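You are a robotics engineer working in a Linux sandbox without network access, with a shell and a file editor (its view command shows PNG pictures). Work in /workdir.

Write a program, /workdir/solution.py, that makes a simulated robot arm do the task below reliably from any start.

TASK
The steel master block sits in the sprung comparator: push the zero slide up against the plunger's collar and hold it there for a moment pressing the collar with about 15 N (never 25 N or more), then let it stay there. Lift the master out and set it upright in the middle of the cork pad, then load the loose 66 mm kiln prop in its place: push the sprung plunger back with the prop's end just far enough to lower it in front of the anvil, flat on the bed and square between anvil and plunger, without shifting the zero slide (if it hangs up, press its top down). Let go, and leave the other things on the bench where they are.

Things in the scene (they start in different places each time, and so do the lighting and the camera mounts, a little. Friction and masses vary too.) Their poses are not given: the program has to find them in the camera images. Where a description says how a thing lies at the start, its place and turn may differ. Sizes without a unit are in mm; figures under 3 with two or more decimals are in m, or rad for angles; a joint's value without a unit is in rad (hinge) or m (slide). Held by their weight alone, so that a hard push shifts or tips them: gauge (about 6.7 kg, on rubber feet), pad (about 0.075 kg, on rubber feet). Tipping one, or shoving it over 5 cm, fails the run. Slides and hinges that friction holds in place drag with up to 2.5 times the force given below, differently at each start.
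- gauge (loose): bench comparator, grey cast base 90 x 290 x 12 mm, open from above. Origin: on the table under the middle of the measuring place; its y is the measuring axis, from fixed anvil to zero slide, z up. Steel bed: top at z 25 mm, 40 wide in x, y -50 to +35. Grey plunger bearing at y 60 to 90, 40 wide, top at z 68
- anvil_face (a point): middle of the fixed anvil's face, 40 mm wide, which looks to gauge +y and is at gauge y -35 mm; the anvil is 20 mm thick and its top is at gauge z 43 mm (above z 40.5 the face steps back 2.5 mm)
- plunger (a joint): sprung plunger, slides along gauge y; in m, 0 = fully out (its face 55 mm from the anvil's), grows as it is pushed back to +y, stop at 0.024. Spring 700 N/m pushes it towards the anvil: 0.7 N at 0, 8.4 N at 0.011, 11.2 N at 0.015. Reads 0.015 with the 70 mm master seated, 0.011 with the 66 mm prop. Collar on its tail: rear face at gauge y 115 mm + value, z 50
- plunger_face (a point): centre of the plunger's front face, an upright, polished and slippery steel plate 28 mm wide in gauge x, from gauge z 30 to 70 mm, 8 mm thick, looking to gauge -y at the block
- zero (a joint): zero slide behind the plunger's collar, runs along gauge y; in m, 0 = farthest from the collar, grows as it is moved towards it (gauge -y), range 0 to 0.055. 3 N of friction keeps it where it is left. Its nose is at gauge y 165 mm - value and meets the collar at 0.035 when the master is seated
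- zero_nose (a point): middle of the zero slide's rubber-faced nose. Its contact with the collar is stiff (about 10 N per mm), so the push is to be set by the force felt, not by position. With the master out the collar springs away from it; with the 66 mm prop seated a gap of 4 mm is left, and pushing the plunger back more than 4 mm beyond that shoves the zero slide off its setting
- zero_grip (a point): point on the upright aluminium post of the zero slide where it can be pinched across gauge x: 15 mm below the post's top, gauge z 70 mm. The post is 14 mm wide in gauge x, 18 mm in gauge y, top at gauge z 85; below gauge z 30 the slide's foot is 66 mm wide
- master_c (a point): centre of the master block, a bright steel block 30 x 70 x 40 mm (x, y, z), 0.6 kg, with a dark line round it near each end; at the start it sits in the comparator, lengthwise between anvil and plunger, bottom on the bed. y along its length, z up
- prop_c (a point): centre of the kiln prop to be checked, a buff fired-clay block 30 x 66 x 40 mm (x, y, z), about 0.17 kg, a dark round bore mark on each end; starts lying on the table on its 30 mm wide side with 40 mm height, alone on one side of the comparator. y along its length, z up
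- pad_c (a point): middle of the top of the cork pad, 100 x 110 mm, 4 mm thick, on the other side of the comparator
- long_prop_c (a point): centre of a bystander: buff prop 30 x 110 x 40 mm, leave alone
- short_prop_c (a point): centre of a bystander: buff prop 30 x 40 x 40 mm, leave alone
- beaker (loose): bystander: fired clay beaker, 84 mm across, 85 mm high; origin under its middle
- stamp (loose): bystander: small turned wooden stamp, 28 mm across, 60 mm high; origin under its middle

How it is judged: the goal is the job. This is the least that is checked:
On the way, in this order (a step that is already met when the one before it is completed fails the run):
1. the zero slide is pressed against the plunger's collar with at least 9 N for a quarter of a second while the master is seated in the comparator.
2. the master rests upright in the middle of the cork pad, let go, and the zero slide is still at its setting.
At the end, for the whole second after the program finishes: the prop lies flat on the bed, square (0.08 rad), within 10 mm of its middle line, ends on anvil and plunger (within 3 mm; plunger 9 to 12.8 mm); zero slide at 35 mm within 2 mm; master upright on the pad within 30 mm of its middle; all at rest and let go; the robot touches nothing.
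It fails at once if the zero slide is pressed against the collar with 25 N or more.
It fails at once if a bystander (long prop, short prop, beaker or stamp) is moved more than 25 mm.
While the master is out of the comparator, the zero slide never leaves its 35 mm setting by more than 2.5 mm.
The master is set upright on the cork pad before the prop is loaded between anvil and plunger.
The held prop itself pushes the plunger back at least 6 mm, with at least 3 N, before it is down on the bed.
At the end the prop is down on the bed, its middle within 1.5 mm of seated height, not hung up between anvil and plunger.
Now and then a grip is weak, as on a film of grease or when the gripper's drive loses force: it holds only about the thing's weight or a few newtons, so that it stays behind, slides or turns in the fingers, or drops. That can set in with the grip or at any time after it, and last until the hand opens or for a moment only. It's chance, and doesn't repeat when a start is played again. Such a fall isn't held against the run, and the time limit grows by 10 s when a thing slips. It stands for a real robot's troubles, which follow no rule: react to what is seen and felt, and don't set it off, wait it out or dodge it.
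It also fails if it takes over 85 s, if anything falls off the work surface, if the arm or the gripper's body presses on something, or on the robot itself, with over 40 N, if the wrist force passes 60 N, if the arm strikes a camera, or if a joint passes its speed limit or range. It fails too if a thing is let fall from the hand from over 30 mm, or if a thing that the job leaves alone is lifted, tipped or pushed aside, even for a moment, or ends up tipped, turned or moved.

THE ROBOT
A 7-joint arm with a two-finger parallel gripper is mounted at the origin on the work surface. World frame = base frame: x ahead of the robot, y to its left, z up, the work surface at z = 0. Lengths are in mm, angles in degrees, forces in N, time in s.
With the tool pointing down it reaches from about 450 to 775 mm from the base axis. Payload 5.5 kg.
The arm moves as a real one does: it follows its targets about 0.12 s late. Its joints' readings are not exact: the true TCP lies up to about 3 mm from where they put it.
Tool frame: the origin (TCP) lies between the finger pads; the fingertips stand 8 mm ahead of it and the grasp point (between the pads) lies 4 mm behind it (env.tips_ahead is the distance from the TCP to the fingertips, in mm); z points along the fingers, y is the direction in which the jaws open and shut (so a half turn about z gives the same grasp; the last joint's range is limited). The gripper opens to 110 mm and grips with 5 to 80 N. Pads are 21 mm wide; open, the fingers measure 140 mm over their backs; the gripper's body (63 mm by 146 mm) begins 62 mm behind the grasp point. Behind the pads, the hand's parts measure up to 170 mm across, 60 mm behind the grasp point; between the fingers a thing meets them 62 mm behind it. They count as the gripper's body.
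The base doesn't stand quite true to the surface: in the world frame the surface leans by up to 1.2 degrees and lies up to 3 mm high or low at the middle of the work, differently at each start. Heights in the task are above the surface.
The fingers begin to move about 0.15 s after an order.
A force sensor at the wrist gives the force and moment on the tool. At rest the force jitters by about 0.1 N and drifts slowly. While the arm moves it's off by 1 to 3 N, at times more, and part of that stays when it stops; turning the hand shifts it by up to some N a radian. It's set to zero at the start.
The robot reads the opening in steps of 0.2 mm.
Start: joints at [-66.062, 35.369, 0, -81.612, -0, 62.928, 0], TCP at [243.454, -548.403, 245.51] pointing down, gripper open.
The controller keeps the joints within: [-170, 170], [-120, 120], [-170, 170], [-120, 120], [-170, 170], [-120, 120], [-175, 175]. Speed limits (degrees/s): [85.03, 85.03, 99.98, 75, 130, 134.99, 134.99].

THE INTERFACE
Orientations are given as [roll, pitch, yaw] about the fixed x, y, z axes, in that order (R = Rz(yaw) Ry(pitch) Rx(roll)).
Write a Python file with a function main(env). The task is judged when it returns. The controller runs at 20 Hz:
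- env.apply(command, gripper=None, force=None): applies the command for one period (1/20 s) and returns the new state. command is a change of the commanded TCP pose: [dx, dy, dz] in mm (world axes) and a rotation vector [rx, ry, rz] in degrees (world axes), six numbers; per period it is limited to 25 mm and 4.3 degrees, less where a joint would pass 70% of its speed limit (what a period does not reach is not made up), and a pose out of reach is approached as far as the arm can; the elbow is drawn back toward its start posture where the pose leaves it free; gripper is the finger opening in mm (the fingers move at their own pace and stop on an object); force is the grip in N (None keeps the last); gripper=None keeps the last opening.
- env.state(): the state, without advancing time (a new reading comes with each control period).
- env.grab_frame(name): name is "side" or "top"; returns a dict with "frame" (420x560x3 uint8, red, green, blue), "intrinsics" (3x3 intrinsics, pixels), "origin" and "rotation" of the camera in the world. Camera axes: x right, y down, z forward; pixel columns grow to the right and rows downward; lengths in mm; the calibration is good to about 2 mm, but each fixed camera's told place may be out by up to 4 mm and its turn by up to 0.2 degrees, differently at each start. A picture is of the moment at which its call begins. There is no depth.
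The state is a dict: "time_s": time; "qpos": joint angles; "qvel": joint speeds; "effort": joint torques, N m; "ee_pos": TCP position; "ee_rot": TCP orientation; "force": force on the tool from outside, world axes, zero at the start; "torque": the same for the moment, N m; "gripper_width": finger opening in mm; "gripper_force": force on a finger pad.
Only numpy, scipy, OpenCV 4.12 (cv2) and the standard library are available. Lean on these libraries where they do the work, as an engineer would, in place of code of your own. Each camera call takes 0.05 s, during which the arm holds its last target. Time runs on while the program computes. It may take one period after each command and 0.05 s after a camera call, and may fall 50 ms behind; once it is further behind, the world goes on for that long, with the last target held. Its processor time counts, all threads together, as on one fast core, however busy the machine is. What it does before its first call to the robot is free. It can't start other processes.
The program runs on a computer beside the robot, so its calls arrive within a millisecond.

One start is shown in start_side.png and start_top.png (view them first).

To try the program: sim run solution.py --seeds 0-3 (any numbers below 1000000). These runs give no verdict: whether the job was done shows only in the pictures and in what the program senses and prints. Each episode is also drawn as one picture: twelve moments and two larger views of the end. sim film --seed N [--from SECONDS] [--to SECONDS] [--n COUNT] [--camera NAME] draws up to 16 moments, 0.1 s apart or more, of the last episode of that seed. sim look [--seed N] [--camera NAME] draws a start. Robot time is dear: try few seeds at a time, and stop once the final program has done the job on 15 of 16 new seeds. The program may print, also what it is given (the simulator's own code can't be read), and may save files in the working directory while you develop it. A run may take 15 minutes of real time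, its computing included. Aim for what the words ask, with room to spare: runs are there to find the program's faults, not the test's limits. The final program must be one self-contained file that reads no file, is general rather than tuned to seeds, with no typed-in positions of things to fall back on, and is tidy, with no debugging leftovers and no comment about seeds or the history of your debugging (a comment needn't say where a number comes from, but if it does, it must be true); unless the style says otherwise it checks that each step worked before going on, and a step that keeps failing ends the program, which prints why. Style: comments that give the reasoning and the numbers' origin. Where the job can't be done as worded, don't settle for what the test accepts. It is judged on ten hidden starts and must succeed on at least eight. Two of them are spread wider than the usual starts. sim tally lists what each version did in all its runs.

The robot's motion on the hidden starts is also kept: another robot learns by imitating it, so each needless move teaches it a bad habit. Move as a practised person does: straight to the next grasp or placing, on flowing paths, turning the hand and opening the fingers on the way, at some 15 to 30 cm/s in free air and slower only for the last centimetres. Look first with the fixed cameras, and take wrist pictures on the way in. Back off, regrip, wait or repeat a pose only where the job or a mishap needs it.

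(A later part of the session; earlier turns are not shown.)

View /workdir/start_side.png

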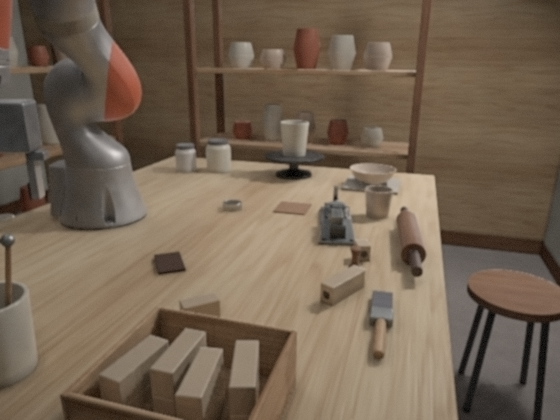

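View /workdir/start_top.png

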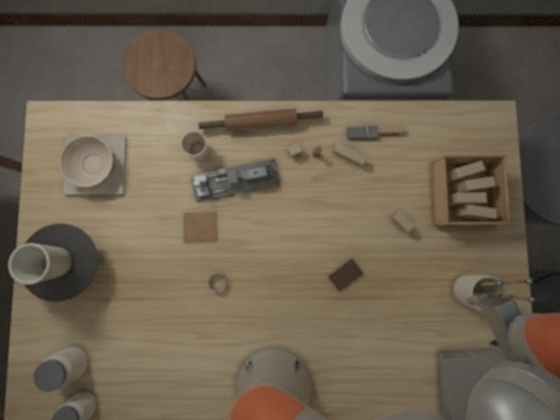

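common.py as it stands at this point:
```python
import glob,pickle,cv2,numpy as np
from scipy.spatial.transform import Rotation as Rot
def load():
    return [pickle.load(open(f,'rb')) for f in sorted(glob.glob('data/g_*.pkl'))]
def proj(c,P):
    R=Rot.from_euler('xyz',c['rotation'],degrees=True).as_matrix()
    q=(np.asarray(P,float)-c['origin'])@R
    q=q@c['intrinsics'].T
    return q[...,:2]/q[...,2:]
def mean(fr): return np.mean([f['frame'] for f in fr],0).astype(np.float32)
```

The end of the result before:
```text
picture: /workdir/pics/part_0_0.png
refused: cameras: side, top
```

```bash
cd /workdir; cat > solution.py <<'E'
"""Zero a bench comparator on its master block, then exchange the master for a kiln prop.

The top camera (about 3.4 mm a pixel) finds the comparator, the pad and the prop. Camera,
arm and bench together can be out by several mm, so every contact of the job also serves as a
measurement: the zero slide fixes the comparator's y, the pinch on the master its x, the
touch on the pad the bench's lean, and the plunger's spring tells how far it is pushed back.

Units are mm, N, s and rad. Sizes are those of the task unless a comment says otherwise.
"""
from dataclasses import dataclass

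import cv2
import numpy as np
from scipy.optimize import least_squares
from scipy.spatial.transform import Rotation
from scipy.special import ndtr

DT = 0.05
UP = np.array([0.0, 0.0, 1.0])
ATTEMPTS = 4

# Things: (width, length) seen from above, and heights in the comparator's frame.
BASE, PAD, MASTER, PROP = (90, 290), (100, 110), (30, 70), (30, 66)
BLOCK_WIDTH, BLOCK_HEIGHT, PAD_TOP, BED_TOP, ANVIL_STEP = 30, 40, 4, 25, 40.5
BASE_MIDDLE_Y = 70   # measured in the top camera's pictures
POST_BACK_Y = 196    # rear of the zero slide's post at value 0; from pictures and touch
ZERO_SETTING = 35
SPRING_PRELOAD, SPRING_RATE = 0.7, 0.7
PROP_SEATED = 11     # the plunger's value with the prop on the anvil
PROP_SEATED_Y = -2   # the prop's middle then: anvil at -35, plus half of 66
BENCH_LEAN = np.tan(np.radians(1.2))

# Hand.
HALF_FINGER = 10.5   # the pads are 21 wide
OPEN = 54            # 12 mm to spare on each side of a block
FIRM = 40            # grip against the plunger's spring
LIGHT = 15           # grip for setting down: the block slides before the wrist nears 60 N
MASTER_HOLD = 21     # TCP above the master's bottom: fingertips 13 mm clear of the bed
PROP_HOLD = 27       # TCP above the prop's bottom: the hand's body clears the 85 mm beaker

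# Speeds. The arm is stiff in z (about 50 N/mm measured) and 0.12 s late, hence TOUCH.
FAST, NEAR, TOUCH = 280, 120, 9
ACCELERATION = 900


class Failure(Exception):
    """The job cannot go on."""


class Dropped(Exception):
    """The block is no longer between the fingers."""


class Unseated(Exception):
    """The prop has been left in the measuring place, but not seated."""


@dataclass
class Frame:
    """A place and a turn about z. For a block, origin is the middle of its bottom."""
    origin: np.ndarray
    yaw: float

    @property
    def x(self):
        return np.array([np.cos(self.yaw), np.sin(self.yaw), 0.0])

    @property
    def y(self):
        return np.array([-np.sin(self.yaw), np.cos(self.yaw), 0.0])

    def at(self, x, y, z):
        """World point(s) for local coordinates, which may be arrays."""
        outer = np.multiply.outer
        return self.origin + outer(x, self.x) + outer(y, self.y) + z * UP

    def local(self, point):
        return (point - self.origin) @ np.array([self.x, self.y, UP]).T


def level(point, z):
    """The point moved to height z."""
    return np.array([point[0], point[1], z], float)


# ---------------------------------------------------------------------------- seeing

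CELL = 4.0   # search grid, about one pixel
BLUR = 2.8   # an edge's blur on the bench, a little under one pixel
REACH = 800  # the arm reaches 775; nothing the job needs can lie much further out
WORLD = Frame(np.zeros(3), 0.0)


class TopView:
    """The top camera's picture, in log colour ratios, which shadows hardly change.

    Against the wood, `blue` is higher by about 0.3 on grey metal and 0.1 on a prop's top,
    and `red` is higher by 0.05 to 0.13 on cork (all measured in pictures of the bench).
    """

    def __init__(self, env):
        shots = [env.grab_frame("top") for _ in range(3)]  # averaged against pixel noise
        rgb = np.log(np.mean([s["frame"] for s in shots], axis=0, dtype=np.float32) + 2)
        self.light = rgb.mean(axis=2)
        self.blue = rgb[..., 2] - rgb[..., 0]
        self.red = rgb[..., 0] - rgb[..., 1]
        self.origin = np.asarray(shots[0]["origin"], float)
        turn = Rotation.from_euler("xyz", shots[0]["rotation"], degrees=True).as_matrix()
        self.projection = turn @ np.asarray(shots[0]["intrinsics"]).T

    def pixels(self, points):
        q = (points - self.origin) @ self.projection
        return (q[..., :2] / q[..., 2:]).astype(np.float32)

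    def sample(self, channel, points):
        return cv2.remap(channel, self.pixels(points), None, cv2.INTER_LINEAR,
                         borderMode=cv2.BORDER_REPLICATE)

    def along_ray(self, point, z):
        """Where a point seen by this camera lies if its true height is z."""
        ray = point - self.origin
        return self.origin + ray * (z - self.origin[2]) / ray[2]

    def rectangles(self, channel, z, size, count, near=WORLD.origin, radius=REACH):
        """The best `count` bright rectangles at height z, as (match, frame, size, contrast)."""
        # The search covers the half of the arm's reach that lies ahead of its base.
        grid = WORLD.at(*np.meshgrid(np.arange(200, REACH, CELL), np.arange(-700, 700, CELL)), z)
        plan = self.sample(channel, grid)
        half = int((np.hypot(*size) / 2 + 16) / CELL)  # 16 mm of surround beyond the corners
        plan = cv2.copyMakeBorder(plan - np.median(plan), *[half] * 4, cv2.BORDER_REPLICATE)
        window = WORLD.at(*np.meshgrid(*[np.arange(-half, half + 1) * CELL] * 2), 0)
        # Turns are tried in steps that move the rectangle's ends by at most three cells.
        yaws = np.arange(0, np.pi, min(6 * CELL / size[1], np.radians(15)))
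        matches = np.array([
            cv2.matchTemplate(plan, soft_rectangle(window, 0, 0, yaw, *size).astype(np.float32),
                              cv2.TM_CCOEFF_NORMED) for yaw in yaws])
        best = matches.max(axis=0)
        best[np.linalg.norm(grid - level(near, z), axis=-1) > radius] = -1
        found = []
        for _ in range(count):
            cell = np.unravel_index(best.argmax(), best.shape)
            guess = Frame(grid[cell], yaws[matches[:, cell[0], cell[1]].argmax()])
            found.append((best[cell], *self.refine(channel, guess, size)))
            best[np.linalg.norm(grid - grid[cell], axis=-1) < 0.7 * size[1]] = -1
        return found

    def refine(self, channel, guess, size):
        """Sub-pixel fit of a rectangle's pose, size and contrast."""
        points = guess.at(*patch(size[0] + 28, size[1] + 28), 0)
        seen = self.sample(channel, points)
        dark, bright = np.percentile(seen, [20, 85])
        fit = least_squares(
            lambda p: (p[5] + p[6] * soft_rectangle(points, *p[:5]) - seen).ravel(),
            [*guess.origin[:2], guess.yaw, *size, dark, bright - dark], loss="soft_l1",
            f_scale=0.03, x_scale=[1, 1, 0.02, 1, 1, 0.01, 0.01], max_nfev=20).x
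        return Frame(level(fit, guess.origin[2]), fit[2]), fit[3:5], fit[6]


def patch(width, length):
    """Local x and y of sample points 2.5 mm apart on a centred rectangle."""
    return np.meshgrid(*[np.linspace(-s / 2, s / 2, int(s / 2.5) + 1) for s in (width, length)])


def soft_rectangle(points, x, y, yaw, width, length):
    p = np.abs(Frame(np.array([x, y, 0.0]), yaw).local(points))
    return ndtr((width / 2 - p[..., 0]) / BLUR) * ndtr((length / 2 - p[..., 1]) / BLUR)


def find_large(view, channel, z, size, name):
    """The comparator's base or the pad: each matches by over 0.9, other things by under 0.8."""
    match, frame, seen_size, _ = view.rectangles(channel, z, size, 1)[0]
    if match < 0.8 or np.abs(seen_size - size).max() > 20:
        raise Failure(f"the {name} is not to be seen")
    return frame


def find_gauge(view):
    base = find_large(view, view.blue, 8, BASE, "comparator")  # outline: between z 0 and 12
    # The zero slide's aluminium foot makes its end of the base brighter than the anvil's end.
    x, y = patch(66, 30)
    ends = [view.sample(view.light, base.at(x, y + s * 110, 20)).mean() for s in (1, -1)]
    if ends[0] < ends[1]:
        base.yaw += np.pi
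    return Frame(level(base.at(0, -BASE_MIDDLE_Y, 0), 0), base.yaw)


def find_prop(view):
    """The prop's top face. Size tells it from the other props, even light from the crockery."""
    def merit(candidate):
        match, frame, size, contrast = candidate
        unevenness = view.sample(view.light, frame.at(*patch(18, 54), 0)).std()
        if not 0.04 < contrast < 0.2:
            return -1
        return match - 3 * unevenness - 0.015 * np.abs(size - PROP).sum()

    best = max(view.rectangles(view.blue, BLOCK_HEIGHT, PROP, 8), key=merit)
    if merit(best) < 0.4:
        raise Failure("the 66 mm prop is not to be seen")
    return best[1]


# ---------------------------------------------------------------------------- moving

def rounded(start, legs):
    """Points 1 mm apart or less, and their speed limits, along legs of (end, speed, radius).

    The corner at a leg's end is cut by a parabola that begins `radius` before it.
    """
    points, limits, here = [start], [legs[0][1]], start
    for (end, speed, radius), after in zip(legs, [*legs[1:], None]):
        into = end - here
        out = np.zeros(3) if after is None else after[0] - end
        n_in, n_out = np.linalg.norm(into), np.linalg.norm(out)
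        a = end - into * min(1, radius / max(n_in, 1e-6))
        b = end + out * min(0.8, radius / max(n_out, 1e-6))
        for p0, p1, p2 in ((here, (here + a) / 2, a), (a, end, b)):
            length = np.linalg.norm(p1 - p0) + np.linalg.norm(p2 - p1)
            if length > 0.01:
                t = np.linspace(0, 1, int(length) + 4)[1:, None]
                points.extend((1 - t) ** 2 * p0 + 2 * t * (1 - t) * p1 + t ** 2 * p2)
                limits.extend([speed] * len(t))
        here = b
    return np.array(points), np.array(limits, float)


def wrist_angle(point, yaw):
    """The last joint's angle with the tool pointing down and the elbow in its start posture."""
    return np.pi + np.arctan2(point[..., 1], point[..., 0]) - yaw


class Arm:
    """Keeps the commanded pose of the downward-pointing tool and moves it along smooth paths."""

    def __init__(self, env):
        self.env = env
        self.state = env.state()
        self.target = self.position
        self.yaw = np.radians(self.state["ee_rot"][2])
        self.velocity = np.zeros(3)

    @property
    def position(self):
        return np.array(self.state["ee_pos"], float)

    @property
    def force(self):
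        return np.array(self.state["force"], float)

    @property
    def width(self):
        return self.state["gripper_width"]

    def step(self, target=None, yaw=None, width=None, grip=None):
        move = np.zeros(3) if target is None else target - self.target
        turn = 0.0 if yaw is None else yaw - self.yaw
        self.state = self.env.apply([*move, 0, 0, np.degrees(turn)], gripper=width, force=grip)
        self.target, self.yaw, self.velocity = self.target + move, self.yaw + turn, move / DT

    def mean_force(self, periods):
        """Hold still and average the wrist force."""
        total = np.zeros(3)
        for _ in range(periods):
            self.step()
            total += self.force
        return total / periods

    def yaw_across(self, block):
        """Of the tool turns that grip a block across its width, the nearest the wrist allows."""
        first = (block.yaw + np.pi / 2) % np.pi
        allowed = [yaw for yaw in first + np.pi * np.arange(-1, 3)
                   if abs(wrist_angle(block.origin, yaw)) < np.radians(160)]  # limit: 175
        return min(allowed, key=lambda yaw: abs(yaw - self.yaw))

    def follow(self, legs, yaw=None, until=None, width=None, grip=None):
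        """Flow along the legs, turning on the longest. True if `until` cut the move short."""
        points, limit = rounded(self.target, legs)
        if len(points) < 3:
            return False
        steps = np.diff(points, axis=0)
        ds = np.linalg.norm(steps, axis=1)
        s = np.append(0, np.cumsum(ds))

        corners = np.array([self.target, *[leg[0] for leg in legs]])
        longest = np.linalg.norm(np.diff(corners[:, :2], axis=0), axis=1).argmax()
        begin, end = (s[np.linalg.norm(points - c, axis=1).argmin()]
                      for c in corners[longest:longest + 2])
        u = np.clip((s - begin) / max(end - begin, 1), 0, 1)
        turn = 0.0 if yaw is None else yaw - self.yaw
        yaws = self.yaw + turn * (u + u * u * (3 - 2 * u)) / 2

        # The controller clips the tool's turn at 86 and the last joint at 94 degrees/s.
        rate = np.maximum(*[np.abs(np.gradient(a, s)) for a in (yaws, wrist_angle(points, yaws))])
        bend = np.linalg.norm(np.gradient(np.gradient(points, s, axis=0), s, axis=0), axis=1)
        v = np.minimum.reduce([limit, np.radians(75) / (rate + 1e-9),
                               np.sqrt(ACCELERATION / (bend + 1e-9))])
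        v[0], v[-1] = max(0.0, self.velocity @ steps[0] / ds[0]), 0.0
        for i in range(1, len(v)):
            v[i] = min(v[i], np.sqrt(v[i - 1] ** 2 + 2 * ACCELERATION * ds[i - 1]))
        for i in range(len(v) - 2, -1, -1):
            v[i] = min(v[i], np.sqrt(v[i + 1] ** 2 + 2 * ACCELERATION * ds[i]))
        times = np.append(0, np.cumsum(2 * ds / (v[1:] + v[:-1])))

        for t in np.arange(DT, times[-1] + DT, DT):
            point = np.array([np.interp(t, times, axis) for axis in points.T])
            self.step(point, np.interp(t, times, yaws), width, grip)
            if until is not None and until():
                return True
        return False

    def settle(self):
        """End a free move: let the arm catch up and return the force it reads at rest."""
        for _ in range(3):
            for _ in range(8):
                before = self.position
                self.step()
                if np.linalg.norm(self.position - before) < 0.4:
                    break
            miss = self.target - self.position
            miss_yaw = (self.yaw - np.radians(self.state["ee_rot"][2]) + np.pi) % (2 * np.pi) - np.pi
            if np.linalg.norm(miss) < 1.5 and abs(miss_yaw) < 0.01:
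                return self.mean_force(2)
            # The controller does not make up what it clipped, so order the remainder again.
            goal, goal_yaw = self.target, self.yaw
            self.target, self.yaw = goal - miss, goal_yaw - miss_yaw
            for share in np.linspace(0.125, 1, 8):
                self.step(goal - miss * (1 - share), goal_yaw - miss_yaw * (1 - share))
        raise Failure(f"the arm cannot reach {self.target.round()}")

    def stop_on_contact(self):
        """Take back the lead that the target has over the arm, before it turns into force."""
        self.step(level(self.target, self.position[2]))
        self.velocity = np.zeros(3)

    def brake(self):
        while np.linalg.norm(self.velocity) > 20:
            self.step(self.target + 0.6 * DT * self.velocity)

    def empty(self):
        """With the fingers ordered shut: they have passed the blocks' smallest size."""
        return self.width < BLOCK_WIDTH - 5

    def close(self, grip):
        """Shut the fingers until they stand still, on a block or on each other."""
        for period in range(20):
            before = self.width
            self.step(width=0, grip=grip)
            if period >= 3 and abs(self.width - before) < 0.3:  # they start 0.15 s late
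                return

    def release(self):
        for _ in range(20):
            self.step(width=OPEN)
            if self.width > OPEN - 10:
                return
        raise Failure("the fingers do not open")


# ---------------------------------------------------------------------------- the job

class Job:
    def __init__(self, env):
        self.env = env
        self.view = TopView(env)
        self.gauge = find_gauge(self.view)
        self.pad_seen = find_large(self.view, self.view.red, PAD_TOP, PAD, "cork pad")
        self.prop_seen = find_prop(self.view)
        self.arm = Arm(env)
        self.shift = np.zeros(3)  # from where the camera sees things to where the arm feels them
        self.slope = np.zeros(3)  # the bench's rise per mm, once it has been felt

    def run(self):
        self.set_zero()
        self.move_master()
        self.move_prop()

    # -- geometry

    def correct(self, error):
        self.gauge.origin = self.gauge.origin + error
        self.shift = self.shift + error

    def placed(self, seen):
        """The arm's frame for the underside of something on the bench, from its seen top."""
        bench = (seen.origin - self.gauge.origin) @ self.slope
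        top = self.view.along_ray(seen.origin, seen.origin[2] + bench)
        return Frame(level(top + self.shift, bench), seen.yaw)

    def clear_height(self, *ends):
        """Height at which fingertips or a block's bottom can travel between these places.

        Beyond the plunger stand the post and the beaker (85); on the anvil's side nothing
        near the way is higher than the stamp (60). Both get over 15 mm for the heights' errors.
        """
        return 102 if any(self.gauge.local(end)[1] > 10 for end in ends) else 77

    def in_gauge(self):
        """A block lying askew in the measuring place, one end on the anvil's top."""
        return Frame(self.gauge.at(0, -10, BED_TOP + 4), self.gauge.yaw)

    # -- zeroing

    def set_zero(self):
        """Push the post from behind with the shut fingers, finishing by force."""
        arm, gauge = self.arm, self.gauge
        behind = POST_BACK_Y + HALF_FINGER + 14  # clear of the post wherever the slide stands
        at_collar = POST_BACK_Y + HALF_FINGER - ZERO_SETTING
        height = 76                              # fingertips 17 mm below the post's top
        arm.follow([(gauge.at(0, behind, 125), FAST, 40), (gauge.at(0, behind, height), NEAR, 0)],
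                   yaw=arm.yaw_across(gauge), width=0, grip=FIRM)
        rest = arm.settle()
        trace = []

        def push():
            trace.append((gauge.local(arm.position)[1], (arm.force - rest) @ gauge.y))
            return trace[-1][1]

        # Brisk while the collar is further than the camera's error; the drag is at most 7.5 N.
        arm.follow([(gauge.at(0, at_collar + 9, height), 40, 0)], until=lambda: push() > 12)
        held = 0
        while held < 10:  # half a second
            force = push()
            y = trace[-1][0]
            if y < at_collar - 15 or len(trace) > 200:
                raise Failure("the zero slide does not come to rest against the collar")
            # The wrist feels collar plus drag. The drag is what it felt 2 to 5 mm earlier.
            sliding = [f for past, f in trace if 2 < past - y < 5]
            drag = np.clip(np.median(sliding) if sliding else 0, 3, 7.5)
            error = 15 - (force - drag)
            held = held + 1 if abs(error) < 2 else 0
            # Arm and rubber together give about 7 N/mm (measured); this gain does not overshoot.
            arm.step(arm.target - gauge.y * DT * np.clip(0.5 * error, -8, 8))
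        if abs(y - at_collar) > 14:
            raise Failure("the zero slide stuck short of the collar")
        self.correct(gauge.y * (y + 0.5 - at_collar))  # the contact gives about 0.5 mm

    # -- handling blocks

    def reach(self, block, hold, careful=False):
        """Bring the open fingers down round a block. Careful: feel for what may be in the way."""
        arm = self.arm
        grasp = block.at(0, 0, hold)
        yaw = arm.yaw_across(block)
        legs = []
        if np.linalg.norm((grasp - arm.target)[:2]) > 20 or abs(yaw - arm.yaw) > 0.1:
            z = self.clear_height(arm.target, grasp) + self.env.tips_ahead
            z = max(z, grasp[2] + 65)
            legs = [(level(arm.target, max(z, arm.target[2])), FAST, 30), (level(grasp, z), FAST, 30)]
        if careful:
            arm.follow([*legs, (grasp + 35 * UP, NEAR, 0)], yaw=yaw, width=OPEN + 10)
            rest = arm.settle()
            if arm.follow([(grasp, 2 * TOUCH, 0)], until=lambda: (arm.force - rest)[2] > 4):
                arm.step(level(arm.target, arm.position[2] + 2))
        else:
            arm.follow([*legs, (grasp, NEAR, 0)], yaw=yaw, width=OPEN)

    def check_grip(self, name):
        if self.arm.empty():
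            raise Dropped
        if abs(self.arm.width - BLOCK_WIDTH) > 5:
            raise Failure(f"the {name} measures {self.arm.width:.0f} mm between the fingers: "
                          "it has fallen over, and this program cannot stand it up")

    def carry(self, legs, yaw=None, grip=None):
        if self.arm.follow(legs, yaw=yaw, until=self.arm.empty, grip=grip):
            raise Dropped

    def set_down(self, place, hold, lead_in=(), yaw=None):
        """Carry the block to a place, lower it until it bears, and let go.

        Returns how far above the expected height it bore, or None if nothing firm was felt.
        """
        arm = self.arm
        goal = place + hold * UP
        doubt = 3 + BENCH_LEAN * np.linalg.norm(place - self.gauge.origin)
        z = self.clear_height(arm.target, place) + hold
        start = lead_in[-1][0] if lead_in else arm.target
        hanging = []

        def bears():
            if arm.empty():
                raise Dropped
            if arm.position[2] > goal[2] + 45:
                hanging.append(arm.force[2])
                return False
            return arm.force[2] - np.median(hanging[-20:]) > 5  # over the error while moving

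        self_clear = max(z, start[2], goal[2] + 60)
        arm.follow([*lead_in, (level(start, self_clear), NEAR, 25),
                    (level(goal, self_clear), FAST, 45), (goal + 30 * UP, FAST, 0),
                    (goal + doubt * UP, 70, 0), (goal - (doubt + 2) * UP, TOUCH, 0)],
                   yaw=yaw, until=lambda: bears() or self.lighten(goal))
        firm = bears()
        height = arm.position[2] - goal[2]
        arm.stop_on_contact()
        arm.release()
        return height if firm else None

    def lighten(self, goal):
        return False

    def look_for(self, size):
        """Swing the arm out of the camera's way and find a fallen block; None if not seen."""
        arm, before = self.arm, self.view
        arm.brake()
        lost_at = arm.position
        bearing = np.arctan2(lost_at[1], lost_at[0])
        bearing -= np.copysign(np.radians(45), bearing)  # towards the middle of the bench
        lookout = np.array([520 * np.cos(bearing), 520 * np.sin(bearing), 170])
        yaw = np.pi + bearing - np.clip(wrist_angle(lookout, arm.yaw), -2.6, 2.6)
        arm.follow([(level(arm.target, 150), NEAR, 30), (lookout, FAST, 0)], yaw=yaw, width=OPEN)
        arm.settle()
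        now = TopView(self.env)

        # Compare with the first picture, the prop painted out of it, so that all that has not
        # moved cancels. A prop is bluer than the wood but less blue than the comparator.
        wood = np.median(before.sample(before.blue, self.prop_seen.at(*patch(150, 150), 0)))
        background = before.blue.copy()
        outline = self.prop_seen.at(np.array([[-1, 1, 1, -1]]) * 28, np.array([[-1, -1, 1, 1]]) * 46, 0)
        cv2.fillConvexPoly(background, before.pixels(outline).round().astype(np.int32), float(wood))
        change = now.blue - background
        change[background > wood + 0.2] *= -1
        contrast = (0.04, 0.3) if size == PROP else (0.12, 1.0)
        for match, top, seen_size, seen_contrast in now.rectangles(
                change, BLOCK_HEIGHT, size, 3, near=lost_at, radius=170):
            on_pad = size == PROP and np.linalg.norm(top.origin - self.master_top) < 25
            if (match > 0.55 and np.abs(seen_size - size).max() < 20 and not on_pad
                    and contrast[0] < seen_contrast < contrast[1]):
                x, y, _ = self.gauge.local(top.origin)
                if abs(x) < BASE[0] / 2 and abs(y - BASE_MIDDLE_Y) < BASE[1] / 2:
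                    bottom = BED_TOP + 4
                    top = now.along_ray(top.origin, bottom + BLOCK_HEIGHT) + self.shift, top.yaw
                    return Frame(level(top[0], bottom), top[1])
                return self.placed(top)
        return None
E
```

```bash
cd /workdir; python3 - <<'E'
s=open('solution.py').read()
s=s[:s.index('    # -- handling blocks')]
s=s.replace('''    def step(self, target=None, yaw=None, width=None, grip=None):''','''    def step(self, target=None, yaw=None):''')
s=s.replace('''        self.state = self.env.apply([*move, 0, 0, np.degrees(turn)], gripper=width, force=grip)
''','''        self.state = self.env.apply([*move, 0, 0, np.degrees(turn)],
                                    gripper=self.opening, force=self.grip)
''')
s=s.replace('''        self.velocity = np.zeros(3)

    @property
    def position''','''        self.velocity = np.zeros(3)
        self.opening, self.grip = None, FIRM  # the fingers' orders, sent with every step

    @property
    def position''')
s=s.replace("until=None, width=None, grip=None):","until=None):").replace("np.interp(t, times, yaws), width, grip)","np.interp(t, times, yaws))")
a=s.index('    def close(self');b=s.index('# ---------------------------------------------------------------------------- the job')
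s=s[:a]+'''    def close(self):
        """Shut the fingers until they stand still, on a block or on each other."""
        self.opening, self.grip = 0, FIRM
        for period in range(20):
            before = self.width
            self.step()
            if period >= 3 and abs(self.width - before) < 0.5:  # they start 0.15 s late
                return

    def release(self):
        self.opening = OPEN
        for _ in range(20):
            self.step()
            if self.width > OPEN - 10:
                return
        raise Failure("the fingers do not open")


'''+s[b:]
s=s.replace('''        arm.follow([(gauge.at(0, behind, 125), FAST, 40), (gauge.at(0, behind, height), NEAR, 0)],
                   yaw=arm.yaw_across(gauge), width=0, grip=FIRM)''','''        arm.opening = 0
        arm.follow([(gauge.at(0, behind, 125), FAST, 40), (gauge.at(0, behind, height), NEAR, 0)],
                   yaw=arm.yaw_across(gauge))''')
s=s.replace('''the contact gives about 0.5 mm
''','''the contact gives about 0.5 mm
        arm.follow([(arm.position + 3 * gauge.y, 40, 0)])  # off the post before rising
''')
s=s.replace("LIGHT = 15 ","LIGHT = 18 ")
s+='''    # -- handling blocks

    def on_gauge(self, point):
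        x, y, _ = self.gauge.local(point)
        return abs(x) < BASE[0] / 2 and abs(y - BASE_MIDDLE_Y) < BASE[1] / 2

    def reach(self, block, hold, careful=False):
        """Bring the open fingers down round a block. Careful: feel for what may be in the way."""
        arm = self.arm
        grasp = block.at(0, 0, hold)
        yaw = arm.yaw_across(block)
        arm.opening = OPEN + 10 * careful
        if np.linalg.norm((grasp - arm.target)[:2]) > 15 or abs(yaw - arm.yaw) > 0.1:
            z = max(self.clear_height(arm.target, grasp) + self.env.tips_ahead, grasp[2] + 64)
            over = [(level(arm.target, max(z, arm.target[2])), FAST, 25), (level(grasp, z), FAST, 30)]
        else:  # already above it: the fingers must be open before they come down
            arm.release()
            over = [(level(grasp, max(arm.target[2], grasp[2])), NEAR, 0)]
        if careful:
            arm.follow([*over, (level(grasp, min(grasp[2] + 40, over[-1][0][2])), NEAR, 0)], yaw=yaw)
            rest = arm.settle()
            if arm.follow([(grasp, 1.5 * TOUCH, 0)], until=lambda: (arm.force - rest)[2] > 4):
                arm.step(level(arm.target, arm.position[2] + 2))
        else:
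            arm.follow([*over, (grasp, NEAR, 0)], yaw=yaw)

    def check_grip(self, name):
        if self.arm.empty():
            raise Dropped
        if abs(self.arm.width - BLOCK_WIDTH) > 5:
            raise Failure(f"the {name} measures {self.arm.width:.0f} mm between the fingers: "
                          "it has fallen over, and this program cannot stand it up")

    def carry(self, goal, hold, last_legs, lead_in=(), yaw=None):
        """Take the block up, over to `goal` and down along `last_legs`. True if it bore."""
        arm = self.arm
        start = lead_in[-1][0] if lead_in else arm.target
        z = max(self.clear_height(arm.target, goal) + hold, start[2])
        hanging = []

        def bears():
            if arm.empty():
                raise Dropped
            away = np.linalg.norm((arm.position - goal)[:2])
            if away < 80:
                arm.grip = LIGHT
            if away > 5 or len(hanging) < 3:
                hanging.append(arm.force[2])
            return arm.force[2] - np.median(hanging[-15:]) > 5 and away < 5  # 3 N is sensor error

        radius = min(45, z - goal[2] - 5)
        bore = arm.follow([*lead_in, (level(start, z), FAST, 25), (level(goal, z), FAST, radius),
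                           *last_legs], yaw=yaw, until=bears)
        if bore:
            arm.stop_on_contact()
        return bore

    def set_down(self, place, hold, doubt, lead_in=(), yaw=None):
        """Lower the block onto a place whose height is known within `doubt`, and let go.

        Returns how far above the expected height it bore, or None if nothing firm was felt.
        """
        goal = place + hold * UP
        legs = [(goal + (doubt + 20) * UP, FAST, 0), (goal + doubt * UP, 70, 0),
                (goal - min(doubt + 2, hold - 10) * UP, TOUCH, 0)]  # fingertips stay off it
        bore = self.carry(goal, hold, legs, lead_in, yaw)
        height = self.arm.position[2] - goal[2]
        self.arm.release()
        return height if bore else None

    def look_for(self, size):
        """Swing the arm out of the camera's way and find the block that has left the hand."""
        arm, first = self.arm, self.view
        lost_at = arm.position
        arm.brake()
        bearing = np.arctan2(lost_at[1], lost_at[0])
        bearing -= np.copysign(np.radians(45), bearing)  # towards the middle of the bench
        lookout = np.array([520 * np.cos(bearing), 520 * np.sin(bearing), 150])
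        arm.opening = OPEN
        arm.follow([(level(arm.target, 150), NEAR, 25), (lookout, FAST, 0)],
                   yaw=np.pi + bearing - np.clip(wrist_angle(lookout, arm.yaw), -2.6, 2.6))
        arm.settle()
        now = TopView(self.env)

        # Against the first picture, with the prop painted out, all that has not moved cancels.
        # A prop is bluer than the wood, but less blue than the comparator.
        wood = np.median(first.sample(first.blue, self.prop_seen.at(*patch(150, 150), 0)))
        background = first.blue.copy()
        if size == PROP:
            outline = first.pixels(self.prop_seen.at([-28, 28, 28, -28], [-46, -46, 46, 46], 0))
            cv2.fillConvexPoly(background, outline.round().astype(np.int32), float(wood))
        change = now.blue - background
        change[background > wood + 0.2] *= -1
        least_contrast = 0.04 if size == PROP else 0.1
        for match, top, seen_size, contrast in now.rectangles(
                change, BLOCK_HEIGHT, size, 3, near=lost_at, radius=170):
            is_master = size == PROP and np.linalg.norm((top.origin - self.pad_seen.origin)[:2]) < 40
            if (match < 0.55 or contrast < least_contrast or is_master
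                    or np.abs(seen_size - size).max() > 20):
                continue
            if not self.on_gauge(top.origin):
                return self.placed(top)
            z = self.in_gauge().origin[2]
            return Frame(level(now.along_ray(top.origin, z + BLOCK_HEIGHT) + self.shift, z), top.yaw)
        if self.on_gauge(lost_at):  # steel on the grey comparator does not show
            return self.in_gauge()
        raise Failure("a block fell from the hand and is not to be seen")

    def stayed_behind(self, block, hold):
        """The fingers came up empty without leaving the spot, so the block is where it was."""
        moved = self.arm.position - block.at(0, 0, hold)
        return np.linalg.norm(moved[:2]) < 3 and 5 < moved[2] < 45

    # -- the master

    def move_master(self):
        arm = self.arm
        master = Frame(self.gauge.at(0, 0, BED_TOP), self.gauge.yaw)
        undisturbed = True
        for attempt in range(ATTEMPTS):
            try:
                self.reach(master, MASTER_HOLD,
                           careful=not undisturbed and self.on_gauge(master.origin))
                rest = arm.settle()
                if attempt == 0:
                    self.feel_middle_line(rest)
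                arm.close()
                self.check_grip("master")
                lead_in, slid = self.lift_out(rest) if self.on_gauge(master.origin) else ([], 0)
                sure = undisturbed and slid == 0

                pad = self.placed(self.pad_seen).at(0, 0, PAD_TOP)
                way = level(pad - self.gauge.origin, 0)
                doubt = 2 + BENCH_LEAN * np.linalg.norm(way) + (0 if sure else 12)
                yaw = arm.yaw_across(Frame(pad, arm.yaw - np.pi / 2))
                height = self.set_down(pad, MASTER_HOLD + slid, doubt, lead_in, yaw)
                if height is not None and abs(height) <= doubt + 1:
                    if sure:
                        self.slope = height * way / (way @ way)
                    return
                print("the master did not meet the pad as expected; looking")
                master, undisturbed = self.look_for(MASTER), False
                if np.linalg.norm((master.origin - pad)[:2]) < 20:
                    return
            except Dropped:
                print("the master slipped from the fingers")
                if not self.stayed_behind(master, MASTER_HOLD):
                    master, undisturbed = self.look_for(MASTER), False
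        raise Failure("the master could not be brought to the pad")

    def feel_middle_line(self, rest):
        """Close gently: the opening at the first finger's touch gives the master's side offset."""
        arm = self.arm
        stride = 2.5  # of the opening per period
        for _ in range(30):
            arm.opening -= stride
            arm.step()
            side = (arm.force - rest) @ self.gauge.x
            if arm.width < BLOCK_WIDTH + 0.5:
                return
            if abs(side) > 1.5:
                # The finger is pushed outwards, so the force points to the side the master is on.
                offset = (arm.width + stride / 2 - BLOCK_WIDTH) / 2
                self.correct(np.sign(side) * offset * self.gauge.x)
                return

    def lift_out(self, rest):
        """Raise the master past the anvil. Returns the legs that then ease the plunger out,
        and how far the master has slid down in the fingers."""
        arm, gauge = self.arm, self.gauge
        start = arm.position

        def past_anvil():
            if arm.empty():
                raise Dropped
            return (arm.force - rest) @ gauge.y < -6  # the spring's 11 N come onto the hand

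        if not arm.follow([(arm.target + 50 * UP, 70, 0)], until=past_anvil):
            return [], 0  # it lay loose, not clamped
        late = arm.position[2] - start[2] - (ANVIL_STEP - BED_TOP)
        return [(arm.target - 17 * gauge.y + 18 * UP, 90, 8)], late if late > 6 else 0

    # -- the prop

    def move_prop(self):
        prop = home = self.placed(self.prop_seen)
        for _ in range(ATTEMPTS + 2):  # a prop fetched back from the comparator takes two rounds
            try:
                askew = self.on_gauge(prop.origin)
                self.reach(prop, PROP_HOLD, careful=askew)
                self.arm.close()
                self.check_grip("prop")
                if not askew:
                    self.load()
                    return
                # Its tilt in the fingers is unknown: lay it flat where it came from.
                self.set_down(home.origin, PROP_HOLD, 20, yaw=self.arm.yaw_across(home))
                prop = self.look_for(PROP)
            except Dropped:
                print("the prop slipped from the fingers")
                if not self.stayed_behind(prop, PROP_HOLD):
                    prop = self.look_for(PROP)
            except Unseated as why:
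                print(why)
                prop = self.in_gauge()
        raise Failure("the prop could not be seated")

    def load(self):
        arm, gauge = self.arm, self.gauge
        # The prop's end 11 mm short of the plunger; its bottom 10 mm above the anvil's top,
        # which leaves 17 mm of its end on the plunger's face.
        ready = gauge.at(0, -24, 53 + PROP_HOLD)
        if self.carry(ready, PROP_HOLD, [(ready, 70, 0)], yaw=arm.yaw_across(gauge)):
            arm.follow([(arm.target + 7 * UP, 40, 0)])  # it hangs low and met the anvil
        arm.grip = FIRM
        rest = arm.settle()

        pushed = self.push_plunger(rest)
        if pushed is None:
            self.lay_down(rest)
            raise Unseated("the prop slid in the fingers while pushing the plunger")
        if self.lower_to_bed(rest) and self.ease_onto_anvil(rest, pushed):
            arm.release()
        else:
            print("the prop did not seat cleanly; pressing its top down")
            self.lay_down(rest)
            self.press_top()
        arm.follow([(level(arm.target, 130), FAST, 0)])
        arm.settle()

    def plunger_value(self, rest):
        """How far the plunger is back, by its spring's push on the hand."""
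        return ((rest - self.arm.force) @ self.gauge.y - SPRING_PRELOAD) / SPRING_RATE

    def push_plunger(self, rest):
        """Push the plunger back and return its value, or None if the prop does not follow."""
        arm, gauge = self.arm, self.gauge
        # Midway between clearing the anvil (11) and the collar meeting the zero slide (15).
        wanted = 13
        values, touches = [], []
        for _ in range(100):
            if arm.empty():
                raise Dropped
            value, y = self.plunger_value(rest), gauge.local(arm.position)[1]
            values.append(value)
            if value > 1:
                touches.append(y - value)  # constant while hand, prop and plunger move as one
            if y > 12 or (len(touches) > 3 and touches[-1] - np.median(touches[:3]) > 4):
                break
            if len(values) > 3 and abs(np.mean(values[-3:]) - wanted) < 0.4:
                return np.mean(values[-3:])
            arm.step(arm.target + gauge.y * DT * np.clip(3 * (wanted - value), -10, 25))
        return None

    def lower_to_bed(self, rest):
        """Slide the prop down the plunger's face and press it flat. True if it bore firmly."""
        arm = self.arm
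        bed, top = BED_TOP + PROP_HOLD, arm.target[2]

        def pressure():
            return (arm.force - rest)[2]

        def ended():
            if arm.position[2] < top - 5:
                arm.grip = LIGHT
            return pressure() > 6 or self.plunger_value(rest) < 8

        arm.follow([(level(arm.target, bed + 5), 35, 0), (level(arm.target, bed - 10), TOUCH, 0)],
                   until=ended)
        firm = pressure() > 6
        arm.stop_on_contact()
        if not firm or arm.position[2] > bed + 12:  # the anvil's step is 15.5 above the bed
            return False
        # 14 N on one end turns the prop flat in the light grip; 4 N keeps it down for sliding.
        return self.press(rest, 14) and self.press(rest, 4)

    def press(self, rest, force):
        """Bring the downward force to a value. False if the prop gives way instead."""
        arm = self.arm
        for _ in range(25):
            error = force - (arm.force - rest)[2]
            if abs(error) < 2:
                return True
            arm.step(arm.target - UP * DT * np.clip(0.15 * error, -3, 3))
        return False

    def ease_onto_anvil(self, rest, pushed):
        """Let the spring bring the prop to the anvil. True if that takes it at the right value."""
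        arm, gauge = self.arm, self.gauge
        start = arm.position
        met = arm.follow([(arm.target - 6 * gauge.y, 6, 0)],
                         until=lambda: (arm.force - rest) @ gauge.y > 0)
        value = pushed + (arm.position - start) @ gauge.y
        arm.step(level(arm.position, arm.target[2]))
        return met and abs(value - PROP_SEATED) < 1.7  # on the anvil's step it would be 2.5 less

    def lay_down(self, rest):
        """After a slip over the measuring place: lower the prop until it rests, and let go."""
        arm = self.arm
        arm.grip = LIGHT
        lowest = max(arm.target[2] - 14, BED_TOP + PROP_HOLD - 10)
        if (arm.force - rest)[2] < 3 and lowest < arm.target[2]:
            arm.follow([(level(arm.target, lowest), 1.5 * TOUCH, 0)],
                       until=lambda: (arm.force - rest)[2] > 3)
            arm.stop_on_contact()
        arm.release()

    def press_top(self):
        """Press the prop's top with the shut fingers, and judge its seat by the top's height."""
        arm, gauge = self.arm, self.gauge
        seated = BED_TOP + BLOCK_HEIGHT + self.env.tips_ahead
        above = gauge.at(0, PROP_SEATED_Y, seated + 27)  # hung on the anvil it stands 18 higher
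        arm.follow([(level(arm.target, above[2]), NEAR, 5), (above, NEAR, 0)])
        arm.close()
        rest = arm.settle()
        bore = arm.follow([(level(above, seated - 10), TOUCH, 0)],
                          until=lambda: (arm.force - rest)[2] > 14)
        height = arm.position[2] - seated
        arm.stop_on_contact()
        if not bore or height > 7:  # with one end on the anvil's step it reads 11 or more
            arm.follow([(above, NEAR, 0)])
            raise Unseated("the prop lies on the anvil") if bore else Dropped


def main(env):
    try:
        Job(env).run()
        print("done: comparator zeroed, master on the pad, prop seated")
    except Failure as why:
        print(f"stopped: {why}")
'''
open('solution.py','w').write(s)
E
cat > harness.py <<'E'

# ---- dev harness
import pickle as _pk, time as _tm, sys as _sys
class _Env:
    def __init__(s,env): s.e=env;s.log=[];s.tips_ahead=env.tips_ahead;s.job=None;s.frames=[];s.f={}
    def state(s): return s.e.state()
    def grab_frame(s,n):
        f=s.e.grab_frame(n);s.frames.append(f);return f
    def apply(s,c,gripper=None,force=None):
        fr=_sys._getframe(1);names=[]
        while fr and fr.f_code.co_name!='run': names.append(fr.f_code.co_name);fr=fr.f_back
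        tag='/'.join(n for n in names[::-1] if n not in('step','mean_force'))
        gripper,force=_fault(s,tag,gripper,force)
        st=s.e.apply(c,gripper=gripper,force=force)
        s.log.append(dict(st,tag=tag,cmd=s.job.arm.target+c[:3]));return st
def _fault(s,tag,g,f): return g,f
#FAULT
def main(env):
    e=_Env(env);j=Job(e);e.job=j;g0=Frame(j.gauge.origin.copy(),j.gauge.yaw)
    try: j.run();print('DONE')
    except Failure as w: print('STOPPED',w)
    finally:
        name='/workdir/data/r_%d.pkl'%(_tm.time_ns()%10**9)
        print(name,'gauge',g0.origin.round(),round(np.degrees(g0.yaw)),'shift',(g0.local(j.gauge.origin)).round(1),'slope',np.degrees(j.slope).round(2))
        try: end=[env.grab_frame('top'),env.grab_frame('side')]
        except Exception: end=None
        _pk.dump(dict(log=e.log,o=j.gauge.origin,yaw=j.gauge.yaw,frames=e.frames,end=end),open(name,'wb'))
E
cat > show.py <<'E'
import pickle,numpy as np,sys,re
np.set_printoptions(precision=2,suppress=True,linewidth=200,floatmode='fixed')
d=pickle.load(open(sys.argv[1],'rb'));o=d['o'];c,s=np.cos(d['yaw']),np.sin(d['yaw']);M=np.array([[c,s,0],[-s,c,0],[0,0,1]])
pat=sys.argv[2] if len(sys.argv)>2 else None;last=None
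for s in d['log']:
    if (pat and re.search(pat,s['tag'])) or s['tag']!=last:
        print('%.2f %s'%(s['time_s'],s['tag'][-34:]),M@(s['cmd']-o),M@(s['ee_pos']-o),(M@s['force']).round(1),'%.2f %.1f %.0f'%((M@s['torque'])[0],s['gripper_width'],s['gripper_force']))
    last=s['tag']
E
cat > t3.py <<'E'
from common import *
from solution import *
class E:
    def __init__(s,d): s.f=list(d['top'])
    def grab_frame(s,n): return s.f.pop()
for k,d in enumerate(load()):
    v=TopView(E(d));g=find_gauge(v);p=find_prop(v);pad=find_large(v,v.red,4,PAD,'pad')
    x,y=patch(66,30);e=[v.sample(v.light,g.at(x,y+70+s*110,20)).mean() for s in(1,-1)]
    ms=sorted([m-3*v.sample(v.light,f.at(*patch(18,54),0)).std()-.015*abs(sz-PROP).sum() for m,f,sz,c in v.rectangles(v.blue,40,PROP,8) if .04<c<.2])[::-1]
    print(k,g.origin.round(),round(np.degrees(g.yaw)),'%.2f'%(e[0]-e[1]),p.origin.round(),np.round(ms[:2],2))
E
python3 t3.py; cat solution.py harness.py > dev.py; sim run dev.py --seeds 0
```

```text
0 [572. -38.   0.] 11 0.25 [ 543. -342.   40.] [0.71 0.39]
1 [ 591. -111.    0.] 347 0.51 [642. 277.  40.] [0.73 0.42]
2 [ 618. -176.    0.] 2 0.46 [ 557. -404.   40.] [0.86 0.28]
3 [ 588. -110.    0.] 349 0.52 [600. 335.  40.] [ 0.63 -0.34]
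4 [532.  68.   0.] 354 0.78 [663. 273.  40.] [0.7  0.33]
5 [575. -74.   0.] 349 0.64 [502. 460.  40.] [0.68 0.08]
6 [600.  65.   0.] 353 0.47 [ 512. -363.   40.] [0.77 0.1 ]
7 [634.  29.   0.] 357 0.18 [539. 349.  40.] [0.76 0.41]
8 [450. -16.   0.] 7 0.43 [610. 300.  40.] [0.73 0.35]
9 [485.  33.   0.] 7 0.70 [ 403. -453.   40.] [0.79 0.3 ]
10 [604. 115.   0.] 352 0.57 [535. 402.  40.] [0.77 0.4 ]
11 [621.   1.   0.] 348 0.40 [468. 412.  40.] [0.72 0.05]
12 [497.  32.   0.] 354 0.62 [617. 368.  40.] [ 0.73 -0.22]
13 [576. -95.   0.] 351 0.37 [ 488. -296.   40.] [0.77 0.37]
14 [470.  28.   0.] 348 0.35 [359. 367.  40.] [0.73 0.14]
15 [437.  50.   0.] 356 0.18 [459. 490.  40.] [0.66 0.36]
16 [498.  16.   0.] 9 0.34 [406. 425.  40.] [0.69 0.16]
17 [ 458. -128.    0.] 357 0.40 [489. 219.  40.] [0.67 0.31]
18 [522.  34.   0.] 349 0.29 [501. 438.  40.] [0.75 0.34]
19 [457. -94.   0.] 349 0.23 [459. 415.  40.] [0.75 0.21]
seed 0: ran (27.17 s, 0.23 s of it while the program computed)
  peaks (forces smoothed over 0.04 s; joint_speed as a share of its limit): {'wrist_N': 25.94, 'joint_speed': 0.53}
  printed:
    DONE
    /workdir/data/r_56624591.pkl gauge [ 591. -111.    0.] 347 shift [0.  0.8 0. ] slope [-0.02 -0.02  0.  ]
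seed 0 drawn, picture: /workdir/pics/film_22_0.png
1 run
```

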